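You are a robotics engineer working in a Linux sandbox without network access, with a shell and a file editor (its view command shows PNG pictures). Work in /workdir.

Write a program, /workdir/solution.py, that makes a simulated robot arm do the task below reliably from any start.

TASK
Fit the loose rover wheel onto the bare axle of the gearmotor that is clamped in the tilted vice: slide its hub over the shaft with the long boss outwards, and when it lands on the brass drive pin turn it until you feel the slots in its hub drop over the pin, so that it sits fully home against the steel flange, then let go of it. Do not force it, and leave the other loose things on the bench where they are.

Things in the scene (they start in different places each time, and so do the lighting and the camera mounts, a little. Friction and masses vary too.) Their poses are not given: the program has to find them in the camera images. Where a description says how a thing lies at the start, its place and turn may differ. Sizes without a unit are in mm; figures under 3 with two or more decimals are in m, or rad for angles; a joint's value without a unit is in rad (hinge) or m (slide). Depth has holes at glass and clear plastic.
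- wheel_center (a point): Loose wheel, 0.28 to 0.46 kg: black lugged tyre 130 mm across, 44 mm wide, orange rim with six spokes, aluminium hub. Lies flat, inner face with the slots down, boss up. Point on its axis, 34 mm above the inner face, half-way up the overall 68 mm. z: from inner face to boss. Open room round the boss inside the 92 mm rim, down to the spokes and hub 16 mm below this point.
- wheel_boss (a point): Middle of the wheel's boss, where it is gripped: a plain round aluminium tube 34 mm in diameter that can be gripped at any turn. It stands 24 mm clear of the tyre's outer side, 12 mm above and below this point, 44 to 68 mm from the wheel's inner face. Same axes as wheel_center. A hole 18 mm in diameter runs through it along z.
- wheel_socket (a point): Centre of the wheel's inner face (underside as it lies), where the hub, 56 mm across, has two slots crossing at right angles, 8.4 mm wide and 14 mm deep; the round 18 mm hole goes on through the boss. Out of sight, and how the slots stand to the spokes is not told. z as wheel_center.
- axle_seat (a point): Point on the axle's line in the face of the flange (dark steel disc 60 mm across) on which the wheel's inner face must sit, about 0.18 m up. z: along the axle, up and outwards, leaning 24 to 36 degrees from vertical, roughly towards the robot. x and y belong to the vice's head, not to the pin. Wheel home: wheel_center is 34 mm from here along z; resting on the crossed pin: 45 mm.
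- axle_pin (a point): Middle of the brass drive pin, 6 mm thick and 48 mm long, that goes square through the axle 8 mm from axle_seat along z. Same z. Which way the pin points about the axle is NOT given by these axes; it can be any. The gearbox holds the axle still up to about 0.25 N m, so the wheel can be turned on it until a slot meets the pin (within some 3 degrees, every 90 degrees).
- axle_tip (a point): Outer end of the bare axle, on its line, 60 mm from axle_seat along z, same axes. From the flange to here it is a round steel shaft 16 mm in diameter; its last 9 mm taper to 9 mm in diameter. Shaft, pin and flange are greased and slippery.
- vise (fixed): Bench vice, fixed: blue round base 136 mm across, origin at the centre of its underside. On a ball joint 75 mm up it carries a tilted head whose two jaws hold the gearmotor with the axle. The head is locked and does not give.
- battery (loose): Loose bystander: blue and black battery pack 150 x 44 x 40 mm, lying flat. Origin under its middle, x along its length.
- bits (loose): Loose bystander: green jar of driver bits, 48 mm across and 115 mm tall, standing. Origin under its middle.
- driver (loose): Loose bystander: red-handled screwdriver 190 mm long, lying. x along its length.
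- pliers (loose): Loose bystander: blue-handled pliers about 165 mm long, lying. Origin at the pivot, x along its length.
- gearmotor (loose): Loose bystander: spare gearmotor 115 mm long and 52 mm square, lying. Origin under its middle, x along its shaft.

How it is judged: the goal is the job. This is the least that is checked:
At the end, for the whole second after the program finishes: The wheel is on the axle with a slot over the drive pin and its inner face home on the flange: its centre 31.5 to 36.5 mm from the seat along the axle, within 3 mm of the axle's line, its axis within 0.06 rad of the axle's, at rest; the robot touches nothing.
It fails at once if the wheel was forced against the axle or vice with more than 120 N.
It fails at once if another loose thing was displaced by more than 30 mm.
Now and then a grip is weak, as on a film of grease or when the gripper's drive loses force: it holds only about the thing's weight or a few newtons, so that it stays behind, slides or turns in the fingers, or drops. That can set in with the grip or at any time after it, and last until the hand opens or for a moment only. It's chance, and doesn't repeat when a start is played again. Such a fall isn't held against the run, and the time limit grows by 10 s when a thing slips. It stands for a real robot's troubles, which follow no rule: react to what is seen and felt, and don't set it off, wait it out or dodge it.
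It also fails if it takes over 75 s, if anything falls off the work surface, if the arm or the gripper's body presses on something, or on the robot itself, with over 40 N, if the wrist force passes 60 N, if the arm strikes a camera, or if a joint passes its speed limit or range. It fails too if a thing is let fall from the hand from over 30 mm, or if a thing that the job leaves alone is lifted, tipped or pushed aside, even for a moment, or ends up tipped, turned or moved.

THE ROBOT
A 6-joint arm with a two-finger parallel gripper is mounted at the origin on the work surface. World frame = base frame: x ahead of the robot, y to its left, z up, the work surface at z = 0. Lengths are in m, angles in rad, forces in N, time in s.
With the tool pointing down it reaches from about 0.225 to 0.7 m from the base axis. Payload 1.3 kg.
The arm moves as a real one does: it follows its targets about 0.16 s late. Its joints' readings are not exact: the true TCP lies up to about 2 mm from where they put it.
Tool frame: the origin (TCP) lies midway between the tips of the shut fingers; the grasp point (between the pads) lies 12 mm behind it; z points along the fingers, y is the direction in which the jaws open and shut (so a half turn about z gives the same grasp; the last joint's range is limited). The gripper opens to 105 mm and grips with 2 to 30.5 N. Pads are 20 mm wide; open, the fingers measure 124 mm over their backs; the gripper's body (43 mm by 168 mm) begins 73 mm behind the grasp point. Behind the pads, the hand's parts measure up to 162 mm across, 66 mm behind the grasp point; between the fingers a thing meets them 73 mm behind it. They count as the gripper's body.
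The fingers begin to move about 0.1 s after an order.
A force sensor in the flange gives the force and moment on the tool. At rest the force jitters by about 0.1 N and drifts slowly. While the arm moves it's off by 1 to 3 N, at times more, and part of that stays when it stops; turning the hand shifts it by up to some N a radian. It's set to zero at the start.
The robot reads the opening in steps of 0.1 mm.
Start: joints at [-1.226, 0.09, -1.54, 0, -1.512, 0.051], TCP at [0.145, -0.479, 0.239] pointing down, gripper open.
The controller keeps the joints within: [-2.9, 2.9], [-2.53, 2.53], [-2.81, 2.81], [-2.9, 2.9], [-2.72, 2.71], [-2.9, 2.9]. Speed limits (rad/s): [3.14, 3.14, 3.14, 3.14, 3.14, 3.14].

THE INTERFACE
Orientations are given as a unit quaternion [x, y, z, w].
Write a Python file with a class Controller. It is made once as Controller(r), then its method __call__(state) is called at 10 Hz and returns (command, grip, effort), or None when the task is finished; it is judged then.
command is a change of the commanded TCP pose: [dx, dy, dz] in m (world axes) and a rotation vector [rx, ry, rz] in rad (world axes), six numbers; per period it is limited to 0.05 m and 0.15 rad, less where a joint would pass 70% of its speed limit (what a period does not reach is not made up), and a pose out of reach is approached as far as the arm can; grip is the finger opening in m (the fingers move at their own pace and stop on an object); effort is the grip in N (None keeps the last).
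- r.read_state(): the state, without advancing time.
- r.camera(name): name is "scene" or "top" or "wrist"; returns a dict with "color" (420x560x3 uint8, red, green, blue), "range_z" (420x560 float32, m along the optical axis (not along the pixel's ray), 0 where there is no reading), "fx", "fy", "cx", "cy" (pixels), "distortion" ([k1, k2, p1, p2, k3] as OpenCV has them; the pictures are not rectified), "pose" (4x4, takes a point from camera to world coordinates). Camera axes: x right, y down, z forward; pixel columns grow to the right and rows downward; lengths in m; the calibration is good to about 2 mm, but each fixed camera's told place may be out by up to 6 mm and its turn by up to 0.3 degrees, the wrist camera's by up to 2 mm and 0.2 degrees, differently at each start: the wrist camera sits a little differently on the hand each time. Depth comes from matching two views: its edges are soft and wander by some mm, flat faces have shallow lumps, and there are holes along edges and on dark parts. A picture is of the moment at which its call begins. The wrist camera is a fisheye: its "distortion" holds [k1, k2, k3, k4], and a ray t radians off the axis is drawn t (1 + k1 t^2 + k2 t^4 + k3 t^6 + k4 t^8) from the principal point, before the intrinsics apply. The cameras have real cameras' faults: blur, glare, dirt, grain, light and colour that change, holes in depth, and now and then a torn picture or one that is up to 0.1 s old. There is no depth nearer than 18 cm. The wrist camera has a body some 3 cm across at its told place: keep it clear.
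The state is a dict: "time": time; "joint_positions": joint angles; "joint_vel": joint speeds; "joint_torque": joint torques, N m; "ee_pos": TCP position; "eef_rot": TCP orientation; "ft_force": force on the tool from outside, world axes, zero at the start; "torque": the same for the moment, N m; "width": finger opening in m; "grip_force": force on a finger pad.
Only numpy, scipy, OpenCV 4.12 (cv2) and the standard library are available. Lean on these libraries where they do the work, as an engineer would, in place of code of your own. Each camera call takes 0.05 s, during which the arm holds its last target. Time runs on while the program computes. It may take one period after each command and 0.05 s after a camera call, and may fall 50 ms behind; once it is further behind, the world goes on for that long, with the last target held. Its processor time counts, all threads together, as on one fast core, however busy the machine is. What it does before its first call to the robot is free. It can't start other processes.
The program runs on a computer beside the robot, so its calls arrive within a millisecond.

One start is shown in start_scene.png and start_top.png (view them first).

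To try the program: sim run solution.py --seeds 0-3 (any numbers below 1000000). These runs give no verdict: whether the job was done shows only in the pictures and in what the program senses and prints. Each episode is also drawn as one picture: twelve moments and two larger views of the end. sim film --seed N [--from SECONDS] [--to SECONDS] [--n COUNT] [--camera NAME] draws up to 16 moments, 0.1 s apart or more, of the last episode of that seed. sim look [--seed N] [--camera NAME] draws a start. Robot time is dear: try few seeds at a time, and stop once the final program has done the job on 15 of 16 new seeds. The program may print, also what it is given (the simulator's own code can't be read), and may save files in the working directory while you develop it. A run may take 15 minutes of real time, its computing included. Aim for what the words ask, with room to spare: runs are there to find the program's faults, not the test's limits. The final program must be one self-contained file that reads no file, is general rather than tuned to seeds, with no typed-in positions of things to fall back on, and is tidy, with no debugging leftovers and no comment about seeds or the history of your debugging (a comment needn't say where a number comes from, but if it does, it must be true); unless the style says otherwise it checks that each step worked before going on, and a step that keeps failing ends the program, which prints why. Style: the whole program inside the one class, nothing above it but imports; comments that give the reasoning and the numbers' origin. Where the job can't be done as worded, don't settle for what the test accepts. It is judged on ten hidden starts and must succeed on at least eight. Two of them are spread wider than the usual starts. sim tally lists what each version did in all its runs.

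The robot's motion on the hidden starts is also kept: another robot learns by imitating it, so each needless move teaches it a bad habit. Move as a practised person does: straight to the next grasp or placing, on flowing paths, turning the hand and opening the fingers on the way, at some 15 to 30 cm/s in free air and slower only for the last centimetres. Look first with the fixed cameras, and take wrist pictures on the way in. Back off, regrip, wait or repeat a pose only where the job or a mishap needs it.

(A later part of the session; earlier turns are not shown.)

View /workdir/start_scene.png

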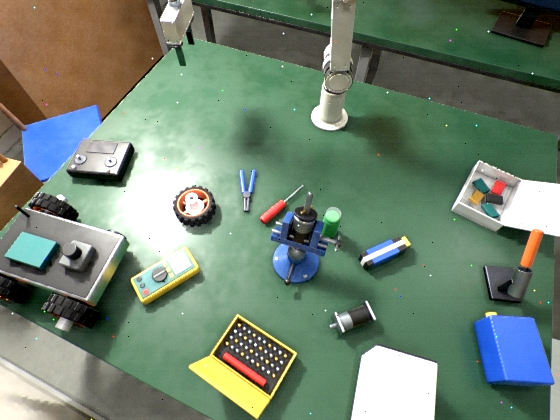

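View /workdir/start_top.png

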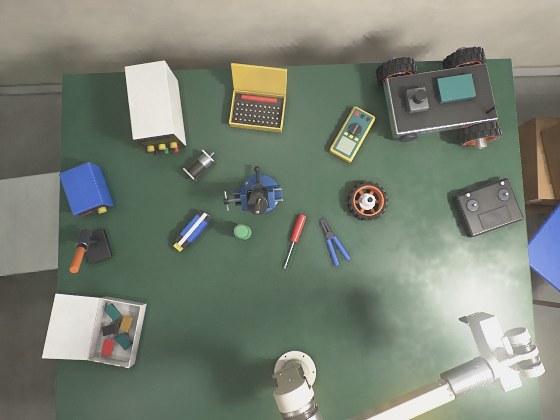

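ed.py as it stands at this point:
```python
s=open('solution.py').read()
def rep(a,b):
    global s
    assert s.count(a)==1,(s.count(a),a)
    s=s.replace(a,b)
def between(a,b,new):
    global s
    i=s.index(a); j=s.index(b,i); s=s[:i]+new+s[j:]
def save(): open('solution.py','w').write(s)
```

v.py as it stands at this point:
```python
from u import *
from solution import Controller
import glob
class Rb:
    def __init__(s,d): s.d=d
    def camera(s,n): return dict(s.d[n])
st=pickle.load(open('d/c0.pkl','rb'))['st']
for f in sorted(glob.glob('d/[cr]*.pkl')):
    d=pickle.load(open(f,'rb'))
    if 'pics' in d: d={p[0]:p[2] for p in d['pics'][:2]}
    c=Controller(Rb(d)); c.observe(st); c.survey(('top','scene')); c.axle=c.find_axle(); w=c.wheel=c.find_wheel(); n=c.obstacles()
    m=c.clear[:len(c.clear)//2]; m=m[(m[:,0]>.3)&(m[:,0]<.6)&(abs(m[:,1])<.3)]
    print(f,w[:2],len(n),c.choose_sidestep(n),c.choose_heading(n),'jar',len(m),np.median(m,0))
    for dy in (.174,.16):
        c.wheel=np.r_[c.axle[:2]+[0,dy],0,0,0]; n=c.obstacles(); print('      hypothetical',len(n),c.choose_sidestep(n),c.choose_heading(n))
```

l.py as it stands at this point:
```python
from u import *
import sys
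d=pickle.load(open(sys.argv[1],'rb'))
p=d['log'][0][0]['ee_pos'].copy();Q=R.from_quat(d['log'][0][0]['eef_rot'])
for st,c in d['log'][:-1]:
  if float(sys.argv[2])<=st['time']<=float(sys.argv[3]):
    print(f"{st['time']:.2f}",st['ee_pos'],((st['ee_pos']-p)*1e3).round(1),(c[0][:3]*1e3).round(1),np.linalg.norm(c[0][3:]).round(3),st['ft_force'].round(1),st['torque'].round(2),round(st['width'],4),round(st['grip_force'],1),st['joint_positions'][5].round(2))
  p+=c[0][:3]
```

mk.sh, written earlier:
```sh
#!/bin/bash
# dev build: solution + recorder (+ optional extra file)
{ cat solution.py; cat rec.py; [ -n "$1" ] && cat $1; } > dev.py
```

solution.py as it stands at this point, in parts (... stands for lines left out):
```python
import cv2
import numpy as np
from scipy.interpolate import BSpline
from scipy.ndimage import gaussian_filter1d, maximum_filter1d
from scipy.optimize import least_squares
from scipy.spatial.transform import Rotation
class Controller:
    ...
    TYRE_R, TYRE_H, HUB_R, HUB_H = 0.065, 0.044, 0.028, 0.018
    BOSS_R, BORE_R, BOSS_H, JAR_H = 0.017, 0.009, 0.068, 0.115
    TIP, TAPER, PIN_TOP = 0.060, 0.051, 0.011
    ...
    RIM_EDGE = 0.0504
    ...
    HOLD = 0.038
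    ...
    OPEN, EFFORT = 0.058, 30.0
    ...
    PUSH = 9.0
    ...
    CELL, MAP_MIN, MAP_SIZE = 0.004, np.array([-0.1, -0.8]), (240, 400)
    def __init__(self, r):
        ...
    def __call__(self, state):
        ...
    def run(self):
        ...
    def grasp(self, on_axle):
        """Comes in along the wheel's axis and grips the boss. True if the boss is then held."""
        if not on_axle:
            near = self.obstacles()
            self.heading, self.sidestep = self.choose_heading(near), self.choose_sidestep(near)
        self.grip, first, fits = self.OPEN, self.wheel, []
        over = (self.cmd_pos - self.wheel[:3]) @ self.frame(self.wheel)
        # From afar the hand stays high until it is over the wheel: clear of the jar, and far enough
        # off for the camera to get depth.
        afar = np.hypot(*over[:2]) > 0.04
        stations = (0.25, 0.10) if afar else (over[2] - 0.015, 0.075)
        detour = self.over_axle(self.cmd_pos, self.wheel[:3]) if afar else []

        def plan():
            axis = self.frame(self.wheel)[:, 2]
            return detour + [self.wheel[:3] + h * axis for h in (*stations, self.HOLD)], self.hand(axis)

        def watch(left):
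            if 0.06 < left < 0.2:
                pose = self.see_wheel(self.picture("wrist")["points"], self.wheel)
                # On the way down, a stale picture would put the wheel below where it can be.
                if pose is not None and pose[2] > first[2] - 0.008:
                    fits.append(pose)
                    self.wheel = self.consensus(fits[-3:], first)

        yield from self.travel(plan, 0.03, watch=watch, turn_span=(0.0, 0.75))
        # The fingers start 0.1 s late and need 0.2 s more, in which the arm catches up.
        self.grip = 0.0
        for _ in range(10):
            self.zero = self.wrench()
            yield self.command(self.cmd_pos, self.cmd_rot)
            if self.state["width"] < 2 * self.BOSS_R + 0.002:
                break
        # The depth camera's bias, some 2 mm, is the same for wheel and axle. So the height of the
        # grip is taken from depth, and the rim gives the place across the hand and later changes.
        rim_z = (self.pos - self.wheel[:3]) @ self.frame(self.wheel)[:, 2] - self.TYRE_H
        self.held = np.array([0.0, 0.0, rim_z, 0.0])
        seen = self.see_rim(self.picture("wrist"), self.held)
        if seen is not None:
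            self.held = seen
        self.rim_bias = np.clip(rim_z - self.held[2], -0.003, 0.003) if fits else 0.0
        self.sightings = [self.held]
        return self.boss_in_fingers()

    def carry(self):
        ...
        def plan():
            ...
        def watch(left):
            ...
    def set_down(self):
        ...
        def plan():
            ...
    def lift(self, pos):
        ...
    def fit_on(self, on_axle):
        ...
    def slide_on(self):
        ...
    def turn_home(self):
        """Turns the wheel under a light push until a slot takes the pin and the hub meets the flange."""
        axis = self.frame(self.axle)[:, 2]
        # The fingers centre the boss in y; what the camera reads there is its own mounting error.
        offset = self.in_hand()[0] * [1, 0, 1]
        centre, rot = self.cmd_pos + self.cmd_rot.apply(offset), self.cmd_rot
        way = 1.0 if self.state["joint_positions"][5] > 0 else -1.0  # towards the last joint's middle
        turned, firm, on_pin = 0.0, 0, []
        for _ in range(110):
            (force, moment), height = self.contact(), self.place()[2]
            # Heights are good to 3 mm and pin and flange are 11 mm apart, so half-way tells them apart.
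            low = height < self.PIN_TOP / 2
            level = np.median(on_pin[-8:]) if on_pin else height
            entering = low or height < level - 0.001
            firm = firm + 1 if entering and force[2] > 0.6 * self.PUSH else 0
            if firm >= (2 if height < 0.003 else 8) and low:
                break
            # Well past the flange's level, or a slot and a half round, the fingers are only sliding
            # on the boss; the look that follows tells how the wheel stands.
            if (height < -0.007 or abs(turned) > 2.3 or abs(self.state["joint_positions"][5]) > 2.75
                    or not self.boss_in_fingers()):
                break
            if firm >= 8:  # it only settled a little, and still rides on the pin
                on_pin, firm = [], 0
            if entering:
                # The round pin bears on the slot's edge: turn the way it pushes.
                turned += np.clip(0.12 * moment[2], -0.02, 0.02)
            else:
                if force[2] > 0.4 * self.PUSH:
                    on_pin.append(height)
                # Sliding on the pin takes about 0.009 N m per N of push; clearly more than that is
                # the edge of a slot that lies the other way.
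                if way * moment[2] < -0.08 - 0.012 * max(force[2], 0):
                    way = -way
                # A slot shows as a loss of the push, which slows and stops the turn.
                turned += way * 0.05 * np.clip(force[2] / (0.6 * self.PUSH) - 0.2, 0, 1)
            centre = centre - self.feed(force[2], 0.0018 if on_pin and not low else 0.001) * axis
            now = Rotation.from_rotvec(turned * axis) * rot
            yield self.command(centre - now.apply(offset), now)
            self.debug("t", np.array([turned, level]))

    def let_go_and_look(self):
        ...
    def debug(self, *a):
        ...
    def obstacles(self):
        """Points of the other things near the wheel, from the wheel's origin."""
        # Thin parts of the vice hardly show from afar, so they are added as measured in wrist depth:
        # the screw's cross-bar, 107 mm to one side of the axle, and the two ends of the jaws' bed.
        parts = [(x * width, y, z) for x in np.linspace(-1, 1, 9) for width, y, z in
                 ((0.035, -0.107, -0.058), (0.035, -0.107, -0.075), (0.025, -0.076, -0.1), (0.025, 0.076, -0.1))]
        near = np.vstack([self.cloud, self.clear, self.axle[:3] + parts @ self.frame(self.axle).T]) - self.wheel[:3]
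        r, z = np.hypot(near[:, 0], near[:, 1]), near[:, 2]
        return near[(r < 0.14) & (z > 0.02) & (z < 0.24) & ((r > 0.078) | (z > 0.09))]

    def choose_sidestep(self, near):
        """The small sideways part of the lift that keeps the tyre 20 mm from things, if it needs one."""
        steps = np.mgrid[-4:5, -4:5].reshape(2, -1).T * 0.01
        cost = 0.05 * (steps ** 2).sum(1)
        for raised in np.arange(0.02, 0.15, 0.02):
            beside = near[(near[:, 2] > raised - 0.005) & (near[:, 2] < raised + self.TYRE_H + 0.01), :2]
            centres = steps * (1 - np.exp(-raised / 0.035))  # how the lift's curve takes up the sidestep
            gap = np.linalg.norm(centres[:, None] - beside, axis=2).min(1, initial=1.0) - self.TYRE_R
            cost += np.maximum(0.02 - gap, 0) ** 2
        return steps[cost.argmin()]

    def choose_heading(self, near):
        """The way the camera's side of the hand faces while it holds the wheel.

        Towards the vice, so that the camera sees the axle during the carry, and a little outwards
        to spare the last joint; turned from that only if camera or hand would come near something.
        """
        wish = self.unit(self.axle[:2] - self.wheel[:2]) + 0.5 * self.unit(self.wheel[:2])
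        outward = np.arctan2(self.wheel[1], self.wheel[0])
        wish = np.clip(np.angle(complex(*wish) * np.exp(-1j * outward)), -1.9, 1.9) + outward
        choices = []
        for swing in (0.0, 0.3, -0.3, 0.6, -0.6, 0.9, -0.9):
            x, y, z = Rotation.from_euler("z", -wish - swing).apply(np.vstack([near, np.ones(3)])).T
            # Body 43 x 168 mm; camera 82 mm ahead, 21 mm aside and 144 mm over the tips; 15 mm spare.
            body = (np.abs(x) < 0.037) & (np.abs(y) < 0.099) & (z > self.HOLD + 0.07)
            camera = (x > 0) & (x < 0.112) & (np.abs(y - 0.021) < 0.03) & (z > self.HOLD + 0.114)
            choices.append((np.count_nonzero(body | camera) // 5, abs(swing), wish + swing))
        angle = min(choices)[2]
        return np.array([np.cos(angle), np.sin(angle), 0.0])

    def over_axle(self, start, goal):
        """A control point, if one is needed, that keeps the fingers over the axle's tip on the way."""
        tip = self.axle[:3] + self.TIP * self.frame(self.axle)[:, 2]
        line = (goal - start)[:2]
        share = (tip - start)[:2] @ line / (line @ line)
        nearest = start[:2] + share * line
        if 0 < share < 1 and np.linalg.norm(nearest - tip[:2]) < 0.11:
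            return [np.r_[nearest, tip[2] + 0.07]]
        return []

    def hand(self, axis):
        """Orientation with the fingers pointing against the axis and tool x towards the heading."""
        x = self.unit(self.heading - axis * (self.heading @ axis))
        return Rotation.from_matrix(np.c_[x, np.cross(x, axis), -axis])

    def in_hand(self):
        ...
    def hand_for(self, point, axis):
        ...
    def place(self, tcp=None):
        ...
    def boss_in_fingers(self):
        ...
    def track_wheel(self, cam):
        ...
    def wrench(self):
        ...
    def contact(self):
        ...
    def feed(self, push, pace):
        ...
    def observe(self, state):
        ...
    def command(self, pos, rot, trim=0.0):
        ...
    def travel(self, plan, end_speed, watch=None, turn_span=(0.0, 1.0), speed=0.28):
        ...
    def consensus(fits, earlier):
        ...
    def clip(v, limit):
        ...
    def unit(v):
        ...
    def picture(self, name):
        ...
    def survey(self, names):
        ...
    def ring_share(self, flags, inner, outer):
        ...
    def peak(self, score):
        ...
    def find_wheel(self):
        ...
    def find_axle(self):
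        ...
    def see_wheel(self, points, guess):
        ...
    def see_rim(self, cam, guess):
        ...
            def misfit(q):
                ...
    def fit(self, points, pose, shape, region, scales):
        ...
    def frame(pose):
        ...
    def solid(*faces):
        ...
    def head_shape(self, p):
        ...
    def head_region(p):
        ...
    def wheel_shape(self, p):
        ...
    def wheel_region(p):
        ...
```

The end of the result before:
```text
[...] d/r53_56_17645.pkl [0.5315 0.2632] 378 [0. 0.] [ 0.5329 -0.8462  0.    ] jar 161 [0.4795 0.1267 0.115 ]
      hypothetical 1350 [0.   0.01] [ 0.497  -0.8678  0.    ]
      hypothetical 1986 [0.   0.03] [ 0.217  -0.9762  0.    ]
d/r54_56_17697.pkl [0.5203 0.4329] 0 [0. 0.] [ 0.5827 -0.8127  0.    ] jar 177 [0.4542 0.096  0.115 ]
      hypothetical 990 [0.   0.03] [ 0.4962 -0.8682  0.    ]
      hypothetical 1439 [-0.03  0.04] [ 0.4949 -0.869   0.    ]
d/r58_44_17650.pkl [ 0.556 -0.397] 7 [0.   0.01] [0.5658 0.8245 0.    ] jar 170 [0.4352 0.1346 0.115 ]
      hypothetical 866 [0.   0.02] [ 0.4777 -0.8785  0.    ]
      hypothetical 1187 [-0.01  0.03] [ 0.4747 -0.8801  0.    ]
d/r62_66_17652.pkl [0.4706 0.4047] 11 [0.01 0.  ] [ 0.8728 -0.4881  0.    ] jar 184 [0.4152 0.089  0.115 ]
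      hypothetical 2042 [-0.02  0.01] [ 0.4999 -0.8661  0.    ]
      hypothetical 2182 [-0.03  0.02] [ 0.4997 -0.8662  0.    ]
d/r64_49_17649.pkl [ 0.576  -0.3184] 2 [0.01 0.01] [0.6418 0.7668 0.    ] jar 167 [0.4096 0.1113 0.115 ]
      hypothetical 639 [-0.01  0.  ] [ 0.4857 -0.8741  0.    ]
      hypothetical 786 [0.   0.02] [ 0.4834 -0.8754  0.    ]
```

```bash
cd /workdir; python3 - <<'E'
from ed import *
between("        # Thin parts of the vice","    def choose_sidestep",'''        # From afar the vice's thin parts hardly show and its edges smear, so its outline as measured in
        # wrist depth stands in: the screw's cross-bar, the ends of the bed, jaws, flange and tip.
        edges = ((0.035, -0.107, -0.058), (0.035, -0.107, -0.075), (0.025, -0.076, -0.1), (0.025, 0.076, -0.1),
                 (0.025, 0.076, -0.065), (0.025, -0.05, -0.028), (0.025, 0.05, -0.028),
                 (0.03, -0.03, 0.0), (0.03, 0.03, 0.0), (0.008, 0.0, self.TIP))
        vice = [(x, y, z) for half, y, z in edges for x in np.linspace(-half, half, 11)]
        vice = self.axle[:3] + vice @ self.frame(self.axle).T
        others = self.cloud[np.linalg.norm(self.cloud[:, :2] - vice[:, :2].mean(0), axis=1) > 0.13]
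        near = np.vstack([others, self.clear, vice]) - self.wheel[:3]
        r, z = np.hypot(near[:, 0], near[:, 1]), near[:, 2]
        wheel = ((r < 0.092) & (z < 0.05)) | ((r < 0.07) & (z < 0.085))  # with the blur of its edge
        return near[(r < 0.14) & (z > 0.02) & (z < 0.24) & ~wheel]

''')
rep("np.count_nonzero(body | camera) // 5","np.count_nonzero(body | camera) // 3")
save()
E
python3 v.py
```

```text
d/c0.pkl [ 0.463  -0.3067] 16 [0. 0.] [0.7215 0.6925 0.    ] jar 273 [0.4743 0.1082 0.115 ]
      hypothetical 1113 [0. 0.] [ 0.4981 -0.8671  0.    ]
      hypothetical 1131 [0.   0.02] [ 0.4972 -0.8676  0.    ]
d/c1.pkl [0.5164 0.3834] 0 [0. 0.] [ 0.5888 -0.8083  0.    ] jar 171 [0.4074 0.1879 0.115 ]
      hypothetical 611 [0.   0.02] [ 0.4934 -0.8698  0.    ]
      hypothetical 452 [0.   0.04] [ 0.4917 -0.8708  0.    ]
d/c2.pkl [ 0.4866 -0.315 ] 0 [0. 0.] [0.8105 0.5857 0.    ] jar 171 [0.4384 0.1514 0.115 ]
      hypothetical 147 [-0.01  0.  ] [ 0.481  -0.8767  0.    ]
      hypothetical 58 [0.   0.02] [ 0.4784 -0.8782  0.    ]
d/c3.pkl [ 0.5775 -0.3174] 0 [0. 0.] [0.639  0.7692 0.    ] jar 165 [0.4096 0.1112 0.115 ]
      hypothetical 293 [-0.01  0.  ] [ 0.4858 -0.8741  0.    ]
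      hypothetical 131 [0.   0.02] [ 0.4836 -0.8753  0.    ]
d/c4.pkl [ 0.6205 -0.3301] 77 [0. 0.] [0.4662 0.8847 0.    ] jar 162 [0.4673 0.157  0.115 ]
      hypothetical 597 [-0.01  0.03] [ 0.4869 -0.8735  0.    ]
      hypothetical 453 [-0.02  0.04] [ 0.2045 -0.9789  0.    ]
d/c5.pkl [0.5307 0.2632] 142 [0. 0.] [ 0.5327 -0.8463  0.    ] jar 193 [0.4793 0.1239 0.115 ]
      hypothetical 426 [-0.03  0.01] [ 0.4971 -0.8677  0.    ]
      hypothetical 763 [0.   0.03] [ 0.2171 -0.9762  0.    ]
d/c6.pkl [ 0.5553 -0.3974] 0 [0. 0.] [0.5692 0.8222 0.    ] jar 171 [0.4353 0.1345 0.115 ]
      hypothetical 302 [0.   0.02] [ 0.4779 -0.8784  0.    ]
      hypothetical 285 [-0.01  0.03] [ 0.4749 -0.88    0.    ]
d/c7.pkl [0.4709 0.4043] 0 [0. 0.] [ 0.8737 -0.4864  0.    ] jar 171 [0.4175 0.0893 0.115 ]
      hypothetical 1433 [-0.02  0.01] [ 0.4999 -0.8661  0.    ]
      hypothetical 1242 [-0.03  0.02] [ 0.4996 -0.8662  0.    ]
d/r53_56_17645.pkl [0.5315 0.2632] 120 [0. 0.] [ 0.5329 -0.8462  0.    ] jar 161 [0.4795 0.1267 0.115 ]
      hypothetical 411 [0.02 0.02] [ 0.497  -0.8678  0.    ]
      hypothetical 691 [0.   0.03] [ 0.217  -0.9762  0.    ]
d/r54_56_17697.pkl [0.5203 0.4329] 0 [0. 0.] [ 0.5827 -0.8127  0.    ] jar 177 [0.4542 0.096  0.115 ]
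      hypothetical 52 [0.   0.03] [ 0.4962 -0.8682  0.    ]
      hypothetical 64 [-0.01  0.04] [ 0.4949 -0.869   0.    ]
d/r58_44_17650.pkl [ 0.556 -0.397] 0 [0. 0.] [0.5658 0.8245 0.    ] jar 170 [0.4352 0.1346 0.115 ]
      hypothetical 294 [0.   0.02] [ 0.4777 -0.8785  0.    ]
      hypothetical 275 [-0.01  0.03] [ 0.4747 -0.8801  0.    ]
d/r62_66_17652.pkl [0.4706 0.4047] 0 [0. 0.] [ 0.8728 -0.4881  0.    ] jar 184 [0.4152 0.089  0.115 ]
      hypothetical 1335 [-0.02  0.01] [ 0.2216 -0.9751  0.    ]
      hypothetical 1151 [-0.03  0.02] [ 0.2214 -0.9752  0.    ]
d/r64_49_17649.pkl [ 0.576  -0.3184] 0 [0. 0.] [0.6418 0.7668 0.    ] jar 167 [0.4096 0.1113 0.115 ]
      hypothetical 309 [-0.01  0.  ] [ 0.4857 -0.8741  0.    ]
      hypothetical 142 [0.   0.02] [ 0.4834 -0.8754  0.    ]
```

```bash
cd /workdir; rm d/r*; cat > sum.py <<'E'
import re,sys,numpy as np
for b in re.split(r'(?m)^(?=seed \d+: )',open(sys.argv[1]).read())[1:]:
    L=b.split('\n'); print(L[0],L[1].split(':',1)[1] if ':' in L[1] else '')
    g=lambda k:[l.strip() for l in L if l.startswith('    '+k+' ')]
    num=lambda l:[float(x) for x in re.findall(r'-?\d+\.?\d*',l.split(' ',2)[2])]
    H=np.array([num(l) for l in g('h') if 'None' not in l])
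    print('   ',*(g('axle')+g('wheel')[:1]))
    if len(H): print('    held range',np.ptp(H,axis=0).round(4),'none',sum('None' in l for l in g('h')),end=' ')
    A=np.array([num(l) for l in g('a')]).reshape(-1,7); A=A[A[:,5]>1500]
    if len(A): print('axle fits',len(A),np.ptp(A[:,:5],axis=0).round(4),end=' ')
    S=np.array([num(l) for l in g('s')]); T=np.array([num(l) for l in g('t')])
    if len(S): print('slide',len(S),'lat',np.hypot(S[:,6],S[:,7]).max().round(1),end=' ')
    if len(T): print('turn',len(T),T[-1,0],'h',T[0,4],T[-1,4],'Fz',T[:,7].max(),end='')
    print()
    for l in L[2:]:
        if re.match(r'    ([A-Z/]|  )',l): print(l)
E
./mk.sh; sim run dev.py --seeds 9-14 > o.txt; python3 sum.py o.txt
```

```text
seed 9: ran (13.77 s, 0.12 s of it while the program computed)  {'wrist_N': 12.63, 'joint_speed': 0.39}
    axle 0.0 [   0.56      0.0325    0.1859   -0.4753   -0.0909 1459.        0.8616] wheel 0.0 [ 0.562   0.2094 -0.0021 -0.0146 -0.02    0.4915  0.9331]
    held range [0.0002 0.0002 0.0004 0.0167] none 0 axle fits 5 [0.0001 0.0011 0.0018 0.0014 0.0027] slide 19 lat 3.3 turn 17 370.9 h 9.1 -1.6 Fz 13.1
    The wheel is home: seen -1.8 mm from the flange.
    /workdir/d/r55_52_18029.pkl
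seed 10: ran (16.49 s, 0.24 s of it while the program computed)  {'wrist_N': 24.43, 'joint_speed': 0.26}
    axle 0.0 [   0.6388    0.008     0.1857   -0.4751    0.1555 1359.        0.9162] wheel 0.0 [ 0.5004  0.2466 -0.004  -0.0277 -0.0028  0.7622  0.9649]
    held range [0.0004 0.0001 0.001  0.0172] none 0 axle fits 4 [0.0007 0.0005 0.0006 0.0048 0.006 ] slide 20 lat 4.2 turn 41 1437.0 h 8.7 -1.4 Fz 23.0
    The wheel is home: seen -1.0 mm from the flange.
    /workdir/d/r63_50_18038.pkl
seed 11: ran (12.39 s, 0.14 s of it while the program computed)  {'wrist_N': 9.74, 'joint_speed': 0.3}
    axle 0.0 [   0.5349   -0.0895    0.1903   -0.4059    0.1671 1109.        0.8685] wheel 0.0 [ 0.4272 -0.2925 -0.0015 -0.0022 -0.0143  0.6127  0.9152]
    held range [0.0002 0.0002 0.0005 0.0108] none 0 axle fits 5 [0.0009 0.0004 0.0001 0.0128 0.0087] slide 17 lat 1.3 turn 16 -286.1 h 10.8 0.0 Fz 10.0
    The wheel is home: seen -0.1 mm from the flange.
    /workdir/d/r53_41_18031.pkl
seed 12: ran (13.87 s, 0.12 s of it while the program computed)  {'wrist_N': 7.75, 'joint_speed': 0.31}
    axle 0.0 [   0.6373    0.0959    0.1884   -0.5026    0.1252 1547.        0.9302] wheel 0.0 [ 0.3924  0.2648 -0.0045  0.0093  0.0162  0.7932  0.9446]
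    held range [0.0003 0.0002 0.0007 0.0112] none 0 axle fits 3 [0.0004 0.0009 0.0003 0.0084 0.0035] slide 20 lat 1.6 turn 13 140.8 h 8.4 -0.7 Fz 9.9
    The wheel is home: seen -0.3 mm from the flange.
    /workdir/d/r63_59_18032.pkl
seed 13: ran (14.43 s, 0.08 s of it while the program computed)  {'wrist_N': 10.59, 'joint_speed': 0.34}
    axle 0.0 [   0.5622    0.0939    0.1956   -0.3712    0.086  1492.        0.8847] wheel 0.0 [ 0.4991 -0.3409  0.0042  0.0642 -0.0482  0.6674  0.9297]
    held range [0.0003 0.0001 0.0004 0.0054] none 0 axle fits 5 [0.0007 0.0002 0.0004 0.0091 0.0077] slide 17 lat 2.4 turn 27 -905.4 h 10.6 -0.2 Fz 11.9
    The wheel is home: seen -0.3 mm from the flange.
    /workdir/d/r56_59_18095.pkl
seed 14: ran (14.84 s, 0.19 s of it while the program computed)  {'wrist_N': 12.38, 'joint_speed': 0.32}
    axle 0.0 [   0.5235   -0.0937    0.1818   -0.503    -0.1746 1298.        0.832 ] wheel 0.0 [ 0.4471  0.2347  0.0027 -0.016  -0.0285  0.7289  0.9437]
    held range [0.0003 0.0002 0.0007 0.0071] none 0 axle fits 5 [0.0005 0.0004 0.0011 0.0039 0.0092] slide 19 lat 1.2 turn 20 504.0 h 9.0 -1.8 Fz 11.3
    The wheel is home: seen -1.1 mm from the flange.
    /workdir/d/r52_40_18099.pkl
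```

```bash
cd /workdir; sed -n "/^seed 10:/,/pkl/p" o.txt | grep '^    [st]'; python3 l.py d/r63_50*.pkl 2.5 9; sim film --seed 9 --from 4.5 --to 13.7 --n 16 --camera scene
```

```text
    s 7.9 [ 0.  0. 61.] [-1.8 -0.1 65.8] [ 0.3 -0.1  1.1] [ 0.03 -0.05 -0.  ]
    s 8.0 [ 0.   0.  58.5] [-2.3 -0.2 63.1] [ 0.7  0.2 -0.1] [ 0.02 -0.01  0.  ]
    s 8.1 [ 0.  0. 56.] [-2.7 -0.3 60.8] [ 1.  -1.2 -0.1] [ 0.01 -0.01 -0.01]
    s 8.2 [ 0.  -0.  53.5] [-3.  -0.4 58.5] [ 0.9 -0.8  0.9] [ 0.01  0.02 -0.02]
    s 8.3 [ 0. -0. 51.] [-2.3 -0.2 55.5] [ 0.3 -0.4  0.1] [-0.01 -0.02  0.01]
    s 8.4 [ 0. -0. 46.] [-1.7 -0.1 52.3] [ 0.1 -0.4  0.6] [-0.   -0.01 -0.01]
    s 8.5 [ 0. -0. 41.] [-1.4  0.  48.1] [ 1.6  0.3 -0.1] [ 0.04 -0.04 -0.  ]
    s 8.6 [ 0. -0. 36.] [-1.2  0.1 43.2] [ 0.7 -0.3  1.5] [ 0.01 -0.02  0.01]
    s 8.7 [ 0. -0. 31.] [-1.1  0.2 38.2] [ 1.2 -0.4 -0.4] [-0.01 -0.   -0.01]
    s 8.8 [ 0. -0. 26.] [-0.7  0.4 33. ] [2.4 0.2 0.1] [ 0.02 -0.12  0.  ]
    s 8.9 [ 0.1  0.  21. ] [-0.6  0.3 27.9] [1.8 0.2 0.2] [-0.   -0.14  0.02]
    s 9.0 [ 0.2  0.  16.5] [-0.6  0.3 23. ] [ 0.7 -0.2 -0.3] [ 0.01 -0.16  0.04]
    s 9.1 [ 0.2  0.  14.2] [-0.6  0.3 18.5] [ 0.9 -0.9  0.1] [ 0.01 -0.11 -0.  ]
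    s 9.2 [ 0.2  0.  13.1] [-0.6  0.4 15.4] [ 1.4  0.2 -0.4] [-0.01 -0.09  0.01]
    s 9.3 [ 0.2  0.  12.1] [-0.6  0.3 13.6] [ 1.8 -0.1 -1.3] [-0.02 -0.13 -0.  ]
    s 9.4 [ 0.2  0.  11.1] [-0.6  0.3 12.4] [ 1.7  0.1 -0.1] [ 0.   -0.23 -0.01]
    s 9.5 [ 0.2  0.  10.1] [-0.6  0.3 11.4] [ 2.6 -0.3 -0.1] [ 0.02 -0.23  0.01]
    s 9.6 [ 0.4 -0.   9.1] [-0.6  0.3 10.4] [ 3.  -0.8 -0.1] [ 0.04 -0.26 -0.02]
    s 9.7 [ 0.5 -0.1  8.1] [-0.6  0.3  9.4] [2.3 0.1 1.3] [ 0.06 -0.29 -0.01]
    s 9.8 [ 0.6 -0.1  7.1] [-0.7  0.3  9. ] [4.2 0.2 5.3] [ 0.23 -0.59 -0.  ]
    t 9.9 [39.5  9. ] [-0.7  0.3  8.7] [5.8 1.2 8.5] [ 0.41 -0.88 -0.1 ]
    t 10.0 [89.5  9. ] [-0.8  0.6  8.7] [ 8.5  2.1 11.5] [ 0.71 -1.21 -0.21]
    t 10.1 [139.5   8.9] [-0.9  0.6  8.9] [11.   2.9 19.9] [ 0.67 -1.82 -0.2 ]
    t 10.2 [189.5   8.7] [-0.9  0.7  9. ] [11.7  3.1 22.4] [ 0.62 -2.   -0.19]
    t 10.3 [239.5   8.8] [-0.9  0.8  9.1] [11.6  1.8 23. ] [ 0.6  -1.89 -0.18]
    t 10.4 [289.5   8.9] [-0.8  0.9  9.1] [ 9.9  3.  21.5] [ 0.58 -1.66 -0.18]
    t 10.5 [339.5   8.9] [-0.8  1.1  9.2] [ 8.1  2.7 17. ] [ 0.52 -1.34 -0.11]
    t 10.6 [389.5   9. ] [-0.7  1.2  9.3] [ 6.6  2.4 14.6] [ 0.48 -1.06 -0.08]
    t 10.7 [439.5   9. ] [-0.7  1.3  9.4] [ 4.4  2.2 12.6] [ 0.47 -0.83 -0.03]
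    t 10.8 [489.5   9. ] [-0.7  1.4  9.4] [4.6 2.8 9.8] [ 0.42 -0.67 -0.03]
    t 10.9 [539.5   9.1] [-0.7  1.5  9.4] [3.3 2.  9.5] [ 0.46 -0.6  -0.03]
    t 11.0 [589.5   9.2] [-0.6  1.6  9.4] [5.  3.2 8.3] [ 0.45 -0.56 -0.06]
    t 11.1 [639.5   9.3] [-0.6  1.7  9.4] [1.8 1.9 9.3] [ 0.58 -0.59 -0.02]
    t 11.2 [689.5   9.3] [-0.6  1.8  9.4] [3.3 3.5 9.1] [ 0.64 -0.55 -0.06]
    t 11.3 [739.5   9.4] [-0.6  1.8  9.4] [2.7 4.  9.9] [ 0.74 -0.55 -0.05]
    t 11.4 [789.5   9.4] [-0.6  1.9  9.4] [3.4 4.8 9.3] [ 0.8  -0.55 -0.03]
    t 11.5 [839.5   9.4] [-0.6  2.   9.4] [3.  3.6 8.8] [ 0.86 -0.51 -0.03]
    t 11.6 [889.5   9.4] [-0.6  2.1  9.4] [2.6 4.5 9.4] [ 0.97 -0.51 -0.03]
    t 11.7 [939.5   9.4] [-0.7  2.2  9.4] [2.2 5.3 8.8] [ 0.97 -0.52 -0.02]
    t 11.8 [989.5   9.4] [-0.7  2.3  9.4] [2.2 5.7 9.9] [ 1.   -0.52 -0.04]
    t 11.9 [1039.5    9.4] [-0.8  2.4  9.4] [1.7 6.3 8.4] [ 1.05 -0.47 -0.03]
    t 12.0 [1089.5    9.4] [-0.9  2.5  9.4] [1.1 5.4 8.5] [ 1.07 -0.44 -0.02]
    t 12.1 [1139.5    9.4] [-1.   2.6  9.4] [1.2 6.1 8.6] [ 1.11 -0.4  -0.06]
    t 12.2 [1189.5    9.4] [-1.1  2.7  9.4] [0.5 6.9 8.6] [ 1.08 -0.36 -0.02]
    t 12.3 [1239.5    9.4] [-1.2  2.8  9.4] [-0.7  5.9  7.3] [ 1.07 -0.31 -0.01]
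    t 12.4 [1289.5    9.4] [-1.2  2.9  9.4] [-0.6  6.3  6.7] [ 1.02 -0.2   0.01]
    t 12.5 [1339.5    9.4] [-1.2  3.   9.2] [-0.9  5.8  3.4] [1.   0.02 0.01]
    t 12.6 [1360.6    9.4] [-1.2  3.1  9.1] [-2.7  5.3 -0.2] [0.91 0.1  0.01]
    t 12.7 [1360.6    9.4] [-1.4  3.2  9. ] [-2.3  4.6  0.6] [0.94 0.06 0.02]
    t 12.8 [1360.6    9.4] [-1.6  3.1  8.9] [-1.3  5.8  0.4] [ 1.   -0.18  0.03]
    t 12.9 [1360.6    9.4] [-1.9  3.1  8.3] [-0.8  5.7  2.1] [ 1.07 -0.33  0.06]
    t 13.0 [1367.9    9.4] [-1.9  3.   6.9] [1.2 6.4 4. ] [ 1.17 -0.49  0.13]
    t 13.1 [1383.7    9.4] [-1.8  3.1  5.3] [0.4 5.5 3.1] [ 1.25 -0.42  0.19]
    t 13.2 [1403.7    9.4] [-1.7  3.1  4. ] [-1.1  6.1  2. ] [ 1.18 -0.31  0.09]
    t 13.3 [1413.9    9.4] [-1.8  3.2  3. ] [-0.6  6.2  0.8] [ 1.11 -0.21  0.05]
    t 13.4 [1419.7    9.4] [-1.9  3.2  2. ] [-1.   5.9  1.5] [ 1.11 -0.16  0.03]
    t 13.5 [1423.3    9.4] [-1.9  3.2  1. ] [-2.1  6.1  2.1] [ 1.12 -0.09  0.03]
    t 13.6 [1426.4    9.4] [-1.9  3.2 -0. ] [-1.7  6.5  1.9] [ 1.09 -0.08  0.03]
    t 13.7 [1430.1    9.4] [-1.9  3.2 -1. ] [-1.4  6.3  1.5] [ 1.08 -0.06  0.02]
    t 13.8 [1432.9    9.4] [-2.   3.3 -1.3] [-0.2  7.4  7.3] [ 1.15 -0.42  0.03]
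    t 13.9 [1437.     9.4] [-2.1  3.2 -1.4] [ 1.3  7.7 11.4] [ 1.25 -0.71  0.01]
2.59 [0.3814 0.0061 0.2326] [-20.5 -39.7   4.7] [12.5 25.2 -2.1] 0.031 [-0.5 -1.4  0.3] [ 0.   -0.03  0.04] 0.0581 0.0 0.81
2.69 [0.394  0.0312 0.2312] [-20.4 -39.8   5.4] [12.4 25.2 -2.5] 0.027 [-0.4 -1.2 -1.2] [ 0.02 -0.01  0.06] 0.0581 0.0 0.84
2.79 [0.4065 0.0563 0.2295] [-20.3 -39.9   6.2] [12.4 25.1 -3. ] 0.019 [-0.4  0.2 -0.7] [0.02 0.01 0.07] 0.0581 0.0 0.87
2.89 [0.419  0.0814 0.2274] [-20.2 -39.9   7.1] [12.3 25.  -3.6] 0.011 [ 0.  -1.2  0. ] [0.03 0.01 0.05] 0.0581 0.0 0.89
2.99 [0.4314 0.1065 0.2248] [-20.1 -39.8   8.1] [12.3 24.9 -4.5] 0.003 [ 0.9 -0.2 -0.2] [ 0.04 -0.02  0.05] 0.0581 0.0 0.92
3.09 [0.4438 0.1315 0.2217] [-20.  -39.6   9.5] [11.3 23.  -5.3] 0.0 [-0.7 -2.2 -0.8] [0.03 0.02 0.05] 0.0581 0.0 0.95
3.19 [0.456  0.1564 0.2178] [-19.1 -37.9  10.9] [ 9.7 19.7 -6. ] 0.0 [-1.6 -1.3 -0.8] [0.03 0.02 0.04] 0.0581 0.0 0.98
3.29 [0.4676 0.18   0.2131] [-17.2 -33.9  12.2] [  6.6  20.  -12.6] 0.001 [-1.9 -0.7 -1.4] [ 0.06 -0.02  0.04] 0.0581 0.0 1.01
3.44 [0.4804 0.2073 0.205 ] [-11.  -26.7  16.7] [  5.6  11.4 -13.1] 0.001 [ 0.9 -1.4  0.4] [0.01 0.01 0.03] 0.0581 0.0 1.05
3.59 [0.4881 0.2278 0.1936] [ -8.9 -17.6  18.5] [  0.3   0.2 -11.5] 0.001 [-0.1 -0.6  0.3] [0.01 0.02 0.05] 0.0581 0.0 1.08
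3.74 [0.494  0.2407 0.1805] [-3.3 -4.9 16.9] [ -0.3  -0.1 -25.1] 0.0 [ 1.3 -1.1  1.2] [ 0.07 -0.02  0.05] 0.0581 0.0 1.09
3.89 [0.4985 0.2451 0.169 ] [ 1.5 -0.4 30.5] [ -1.   -0.7 -36.7] 0.002 [ 0.3 -0.8  1.2] [ 0.03 -0.03  0.02] 0.0581 0.0 1.1
4.04 [0.4989 0.2456 0.1452] [ 2.9  0.7 43.4] [ -0.5  -0.4 -28.5] 0.001 [ 0.8 -0.   0.4] [ 0.01 -0.    0.05] 0.0581 0.0 1.1
4.19 [0.4976 0.2448 0.1115] [ 2.2  0.3 38.2] [ -0.4  -0.3 -14.7] 0.0 [ 0.2 -0.6  0.4] [0.01 0.02 0.04] 0.0581 0.0 1.1
4.29 [0.4973 0.2447 0.0896] [ 2.3  0.4 31. ] [ -0.4  -0.2 -12.2] 0.0 [-0.8 -0.3  0.9] [ 0.01 -0.02  0.03] 0.0581 0.0 1.1
4.39 [0.4963 0.2441 0.0705] [ 1.6  0.1 24.1] [-0.1 -0.1 -8.1] 0.001 [-0.2 -2.   0.6] [0.03 0.02 0.06] 0.0581 0.0 1.1
4.49 [0.4958 0.2439 0.0562] [ 1.2 -0.1 17.9] [-0.  -0.  -4.4] 0.001 [-0.7 -1.3 -0.9] [ 0.01 -0.01  0.03] 0.0581 0.0 1.1
4.59 [0.4954 0.2436 0.0458] [ 0.8 -0.3 11.9] [ 0.1  0.  -0.9] 0.001 [ 0.2 -3.3 -0.7] [ 0.03 -0.02  0.06] 0.0581 0.0 1.1
4.69 [0.4951 0.2434 0.0391] [ 0.4 -0.5  6.1] [0. 0. 0.] 0.0 [-0.8 -2.  -0.6] [ 0.04 -0.02  0.06] 0.0581 0.0 1.1
4.79 [0.495  0.2434 0.0361] [ 0.4 -0.5  3.1] [0. 0. 0.] 0.0 [-1.1 -0.6 -0.4] [ 0.01 -0.    0.02] 0.0581 0.0 1.1
4.89 [0.4951 0.2435 0.0352] [ 0.5 -0.4  2.2] [0. 0. 0.] 0.0 [-0.8 -1.2  0. ] [ 0.03 -0.01  0.05] 0.0439 0.0 1.1
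4.99 [0.4953 0.2436 0.035 ] [ 0.7 -0.4  2. ] [ 0.1 -0.  13.9] 0.0 [-1.3 -0.4  0.7] [0.02 0.07 0.02] 0.0332 30.0 1.1
5.14 [0.4952 0.2435 0.035 ] [  0.5  -0.4 -11.9] [ 0.1  0.  27.3] 0.0 [ 0.3 -0.5 -1.2] [ 0.21 -0.29  0.05] 0.0332 30.0 1.1
5.29 [0.4902 0.2407 0.0398] [ -4.6  -3.2 -34.3] [ 1.6  0.8 38.1] 0.006 [-0.5 -1.8 -5.3] [0.02 0.03 0.04] 0.0332 30.0 1.1
5.44 [0.4918 0.2416 0.0663] [ -4.5  -3.1 -46. ] [ 0.6  0.3 36.8] 0.003 [ 0.3 -2.2 -5.5] [ 0.06 -0.03  0.03] 0.0332 30.0 1.1
5.59 [0.4943 0.243  0.1025] [ -2.7  -2.1 -46.6] [ 0.2 -0.4 36.4] 0.001 [-0.4 -0.2 -2.5] [ 0.05 -0.02  0.03] 0.0332 30.0 1.1
5.74 [0.4955 0.2436 0.1393] [ -1.7  -1.1 -46.2] [ 1.2 -4.4 35.9] 0.051 [-0.3 -0.5 -4.6] [ 0.04 -0.03  0.04] 0.0332 30.0 1.1
5.89 [0.4966 0.2433 0.1755] [ -1.8   3.  -45.8] [  3.  -11.4  29.2] 0.082 [ 0.6  0.1 -4.2] [ 0.07 -0.03  0.03] 0.0332 30.0 1.1
6.04 [0.4985 0.239  0.2115] [ -2.8  10.2 -38.9] [  4.6 -17.4  14.5] 0.06 [ 0.5  2.  -1.9] [0.11 0.03 0.02] 0.0332 30.0 1.11
6.19 [0.5021 0.2299 0.245 ] [ -3.7  18.4 -20. ] [  4.9 -19.4   1.1] 0.053 [-1.8 -2.3 -3.2] [0.12 0.17 0.05] 0.0332 30.0 1.13
6.34 [0.5055 0.2158 0.2627] [-5.3 23.7 -3.5] [  6.8 -34.7   1.2] 0.09 [ 0.6  0.1 -3.5] [0.14 0.21 0.06] 0.0332 30.0 1.13
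6.49 [0.5106 0.196  0.2668] [-7.  38.6 -0.5] [ 11.5 -33.6   4.4] 0.094 [-0.8  0.3 -3.6] [0.27 0.26 0.07] 0.0332 30.0 1.13
6.64 [0.5171 0.1646 0.2681] [-11.9  40.8  -3.5] [ 12.4 -32.7   8.5] 0.083 [ 1.4  0.9 -4.6] [0.22 0.37 0.07] 0.0332 30.0 1.12
6.79 [0.5273 0.1312 0.2721] [-14.1  40.2  -8.1] [ 12.9 -29.    8.9] 0.01 [-0.1 -1.2 -3.8] [0.22 0.46 0.09] 0.0332 30.0 1.11
6.94 [0.5386 0.099  0.2791] [-15.7  36.9 -10. ] [ 11.7 -22.1   3. ] 0.003 [-0.7 -1.  -2.7] [0.2  0.56 0.06] 0.0332 30.0 1.09
7.09 [0.5501 0.069  0.2855] [-15.9  29.1  -6.7] [ 10.2 -13.3  -3.3] 0.002 [-0.6 -0.4 -5.1] [0.19 0.57 0.04] 0.0332 30.0 1.03
7.24 [0.5616 0.0456 0.2927] [-14.5  19.    3.8] [ 5.7 -4.  -6.8] 0.001 [-0.  -1.8 -3.2] [0.14 0.51 0.03] 0.0332 30.0 0.97
7.39 [0.5721 0.0306 0.2909] [-9.7  8.   8.8] [ 1.2 -0.5 -1.8] 0.001 [ 0.4 -1.4 -3.1] [0.11 0.51 0.04] 0.0332 30.0 0.94
7.54 [0.5792 0.024  0.2844] [-3.8  1.9  4.1] [ 1.8 -0.4 -3.1] 0.0 [-0.2 -1.8 -3.7] [0.15 0.51 0.06] 0.0332 30.0 0.92
7.64 [0.5817 0.0225 0.2819] [-3.1  0.8  4.7] [ 1.6 -0.4 -3. ] 0.0 [ 0.1 -1.6 -3.2] [0.18 0.51 0.05] 0.0332 30.0 0.92
7.74 [0.5838 0.0218 0.2798] [-2.6  0.5  5.5] [ 1.5 -0.4 -3.2] 0.0 [ 1.  -2.  -2.8] [0.16 0.52 0.07] 0.0332 30.0 0.92
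7.84 [0.5857 0.0212 0.2773] [-2.1  0.4  6.1] [ 1.2 -0.3 -2.2] 0.0 [ 0.4 -1.4 -2.9] [0.16 0.51 0.04] 0.0332 30.0 0.92
7.94 [0.5876 0.0207 0.2749] [-1.5  0.2  5.9] [ 1.2 -0.3 -2.2] 0.0 [-0.  -1.3 -2.1] [0.16 0.57 0.04] 0.0332 30.0 0.92
8.04 [0.5892 0.0203 0.2729] [-1.   0.2  6.1] [ 1.2 -0.3 -2.2] 0.0 [ 0.1 -1.7 -3.4] [0.15 0.53 0.05] 0.0332 30.0 0.92
8.14 [0.5907 0.02   0.2711] [-0.7  0.2  6.4] [ 1.2 -0.3 -2.2] 0.0 [ 0.2 -0.3 -3.5] [0.16 0.53 0.04] 0.0332 30.0 0.92
8.24 [0.5921 0.0197 0.2692] [-0.6  0.2  6.7] [ 1.2 -0.3 -2.2] 0.0 [-0.3 -0.6 -2.5] [0.16 0.5  0.04] 0.0332 30.0 0.92
8.34 [0.593  0.0193 0.2663] [-0.9  0.2  6. ] [ 2.4 -0.7 -4.3] 0.0 [ 0.5 -1.2 -2.9] [0.17 0.54 0.07] 0.0332 30.0 0.92
8.44 [0.594  0.0189 0.2633] [-2.3  0.5  7.3] [ 2.4 -0.7 -4.3] 0.0 [ 0.5 -1.2 -2.4] [0.17 0.53 0.05] 0.0332 30.0 0.92
8.54 [0.5957 0.0183 0.2595] [-3.   0.6  7.8] [ 2.4 -0.7 -4.3] 0.0 [-0.7 -1.6 -3.7] [0.14 0.57 0.03] 0.0332 30.0 0.92
8.64 [0.5979 0.0175 0.2551] [-3.2  0.5  7.7] [ 2.4 -0.7 -4.3] 0.0 [-0.6 -1.  -2. ] [0.16 0.54 0.06] 0.0332 30.0 0.92
8.74 [0.6003 0.0168 0.2507] [-3.3  0.4  7.7] [ 2.4 -0.7 -4.3] 0.0 [-0.  -1.1 -3.8] [0.17 0.52 0.05] 0.0332 30.0 0.92
8.84 [0.6024 0.016  0.2461] [-3.5  0.4  7.4] [ 2.3 -0.7 -4.4] 0.0 [-1.4 -1.2 -4. ] [0.18 0.64 0.04] 0.0332 30.0 0.92
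8.94 [0.6048 0.0153 0.2417] [-3.4  0.4  7.3] [ 2.1 -0.6 -3.9] 0.0 [-0.9 -1.4 -3.6] [0.19 0.65 0.07] 0.0332 30.0 0.92
picture: /workdir/pics/part_0_9.png
```

View /workdir/pics/part_0_9.png

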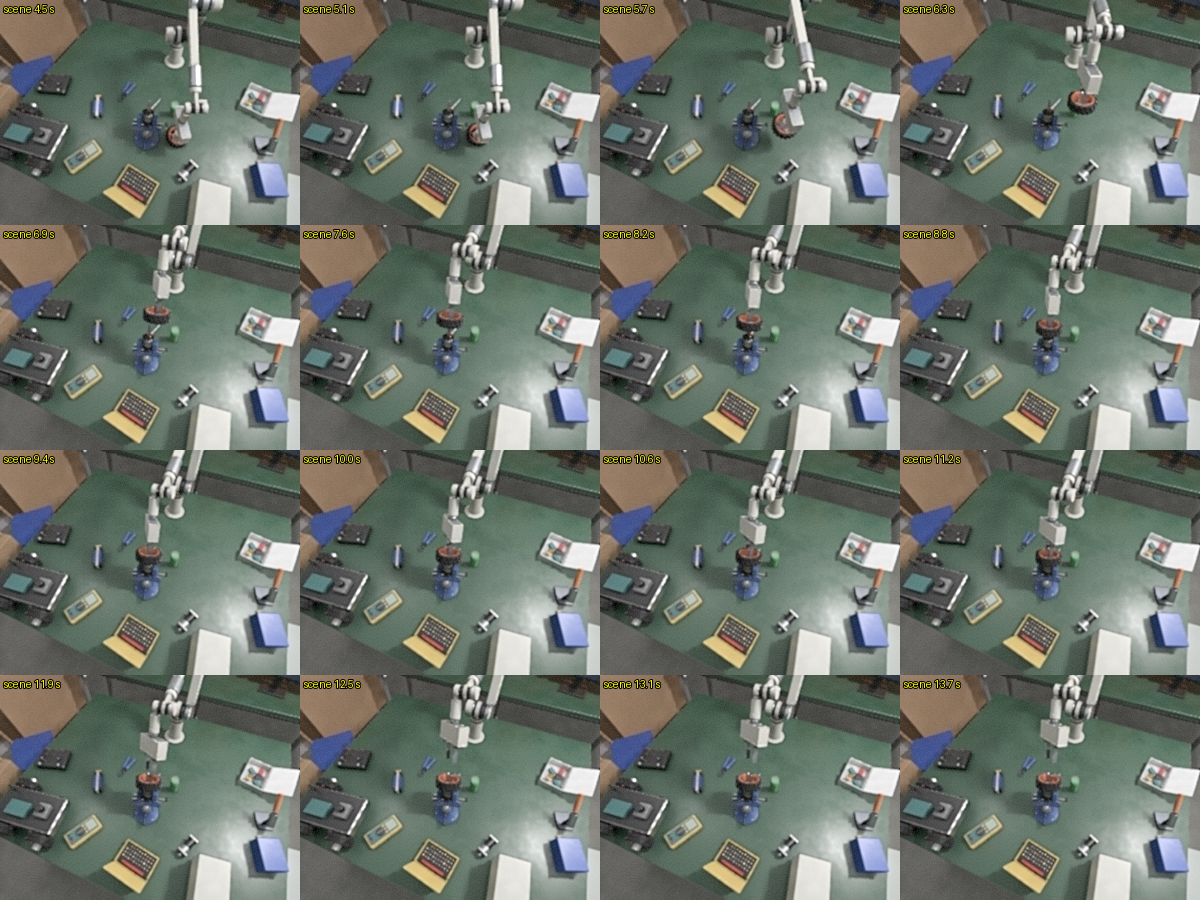

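```bash
cd /workdir; python3 - <<'E'
from ed import *
rep("-0.08 - 0.012 * max","-0.06 - 0.011 * max"); rep("takes about 0.009 N m","takes up to 0.01 N m")
rep('''        detour = self.over_axle(self.cmd_pos, self.wheel[:3]) if afar else []
''','''        way_in = self.way_in(self.cmd_pos, self.wheel[:3]) if afar else []
''')
rep("return detour + [","return way_in + [")
between("    def over_axle(","    def hand(self",'''    def way_in(self, start, goal):
        """Control points that round the bend over the goal, and keep the fingers over the axle's tip."""
        tip = self.axle[:3] + self.TIP * self.frame(self.axle)[:, 2]
        line = (goal - start)[:2]
        bend, passing = max(0.5, 1 - 0.2 / np.linalg.norm(line)), (tip - start)[:2] @ line / (line @ line)
        stops = [(bend, 0.25)]
        if 0 < passing < 1 and np.linalg.norm(start[:2] + passing * line - tip[:2]) < 0.11:
            stops = sorted([(bend, tip[2] + 0.055), (passing, tip[2] + 0.055)])
        return [np.r_[start[:2] + share * line, z] for share, z in stops]

''')
save()
E
cat > inj.py <<'E'

_Rec = Controller
class Controller(_Rec):
    phase = None; t0 = None; over = False
    def _mark(s, n):
        if n == PHASE and s.t0 is None: s.t0 = s.time
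    def grasp(s, a):
        s._mark('grasp'); return super().grasp(a)
    def carry(s):
        s._mark('carry'); return super().carry()
    def slide_on(s):
        if s.t0 is None and PHASE == 'slide' and ERR is not None: s.axle = s.axle + ERR
        s._mark('slide'); return super().slide_on()
    def turn_home(s):
        s._mark('turn'); return super().turn_home()
    def __call__(s, st):
        st = dict(st); st['grip_force'] = 30.0
        c = super().__call__(st)
        if c is not None and s.t0 is not None and not s.over and s.time >= s.t0 + DELAY:
            if s.time > s.t0 + DELAY + LEN or (c[1] > .01 and s.time > s.t0 + DELAY + .3): s.over = True
            else: c = (c[0], WIDTH if WIDTH else c[1], EFF)
        return c
E
t(){ n=$1; seed=$2; { cat solution.py rec.py; echo "PHASE,DELAY,LEN,EFF,WIDTH,ERR=$3"; cat inj.py; } > dev_$n.py; sim run dev_$n.py --seeds $seed-$seed > o_$n.txt; echo "== $n $3"; python3 sum.py o_$n.txt; }
declare -f t > t.sh; rm -f d/r*
t a 20 "'carry',0,99,2,0,None"; t b 21 "'carry',1.3,99,2,0,None"; t c 22 "'slide',0.5,99,2,0,None"; t d 23 "'slide',0,0,30,0,np.array([.005,.005,0,0,0])"
```

```text
== a 'carry',0,99,2,0,None
seed 20: ran (20.45 s, 0.15 s of it while the program computed)  {'wrist_N': 28.56, 'joint_speed': 0.26}
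    axle 0.0 [   0.5662    0.0345    0.1948   -0.4573    0.0193 1367.        0.7661] wheel 0.0 [ 0.3724 -0.2274  0.0156 -0.0086 -0.0485  0.6571  0.9283]
    held range [0.0031 0.002  0.0315 0.0211] none 0 axle fits 4 [0.0007 0.001  0.0003 0.0097 0.0049] slide 18 lat 2.2 turn 63 415.5 h 10.4 -0.4 Fz 23.5
    At 3.5 s the wheel is slipping.
    At 5.2 s the wheel is not home, and is taken again.
    The wheel is home: seen -0.5 mm from the flange.
    /workdir/d/r56_53_18253.pkl
== b 'carry',1.3,99,2,0,None
seed 21: ran (25.38 s, 0.23 s of it while the program computed)  {'wrist_N': 13.03, 'joint_speed': 0.37}
    axle 0.0 [   0.6105    0.1246    0.1928   -0.5229    0.1623 1604.        0.9234] wheel 0.0 [ 0.5598  0.4053  0.0084 -0.003   0.009   0.7849  0.9375]
    held range [0.0319 0.004  0.043  0.4019] none 0 axle fits 7 [0.001  0.0011 0.0009 0.0092 0.0073] slide 20 lat 4.5 turn 32 1122.5 h 9.7 -1.0 Fz 12.0
    At 7.0 s the wheel is lost.
    At 7.9 s the wheel is not home, and is taken again.
    At 11.3 s the wheel is lost.
    At 12.3 s the wheel is not home, and is taken again.
    The wheel is home: seen -0.9 mm from the flange.
    /workdir/d/r60_62_18398.pkl
== c 'slide',0.5,99,2,0,None
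seed 22: ran (16.38 s, 0.28 s of it while the program computed)  {'wrist_N': 23.44, 'joint_speed': 0.2}
    axle 0.0 [   0.5848   -0.1046    0.1864   -0.4913   -0.0614 1382.        0.9479] wheel 0.0 [ 0.4247 -0.2107 -0.0023  0.0045  0.0059  0.6954  0.9277]
    held range [0.0001 0.0001 0.0005 0.0089] none 0 axle fits 5 [0.0005 0.0009 0.0005 0.0054 0.0064] slide 6 lat 2.2 turn 28 -667.2 h 6.7 -2.6 Fz 9.9
    At 10.2 s the wheel is not home, and is taken again.
    The wheel is home: seen -1.3 mm from the flange.
    /workdir/d/r58_39_18503.pkl
== d 'slide',0,0,30,0,np.array([.005,.005,0,0,0])
seed 23: ran (17.63 s, 0.13 s of it while the program computed)  {'wrist_N': 18.06, 'joint_speed': 0.34}
    axle 0.0 [   0.593    -0.0425    0.185    -0.5076    0.161  1480.        0.9297] wheel 0.0 [ 0.3931  0.4429 -0.002   0.0027 -0.0007  0.6952  0.9395]
    held range [0.0005 0.0001 0.0006 0.0387] none 0 axle fits 4 [0.0004 0.0007 0.0004 0.0074 0.0028] slide 42 lat 6.4 turn 17 362.9 h 11.7 0.8 Fz 16.6
    The wheel is home: seen 1.4 mm from the flange.
    /workdir/d/r59_46_18567.pkl
```

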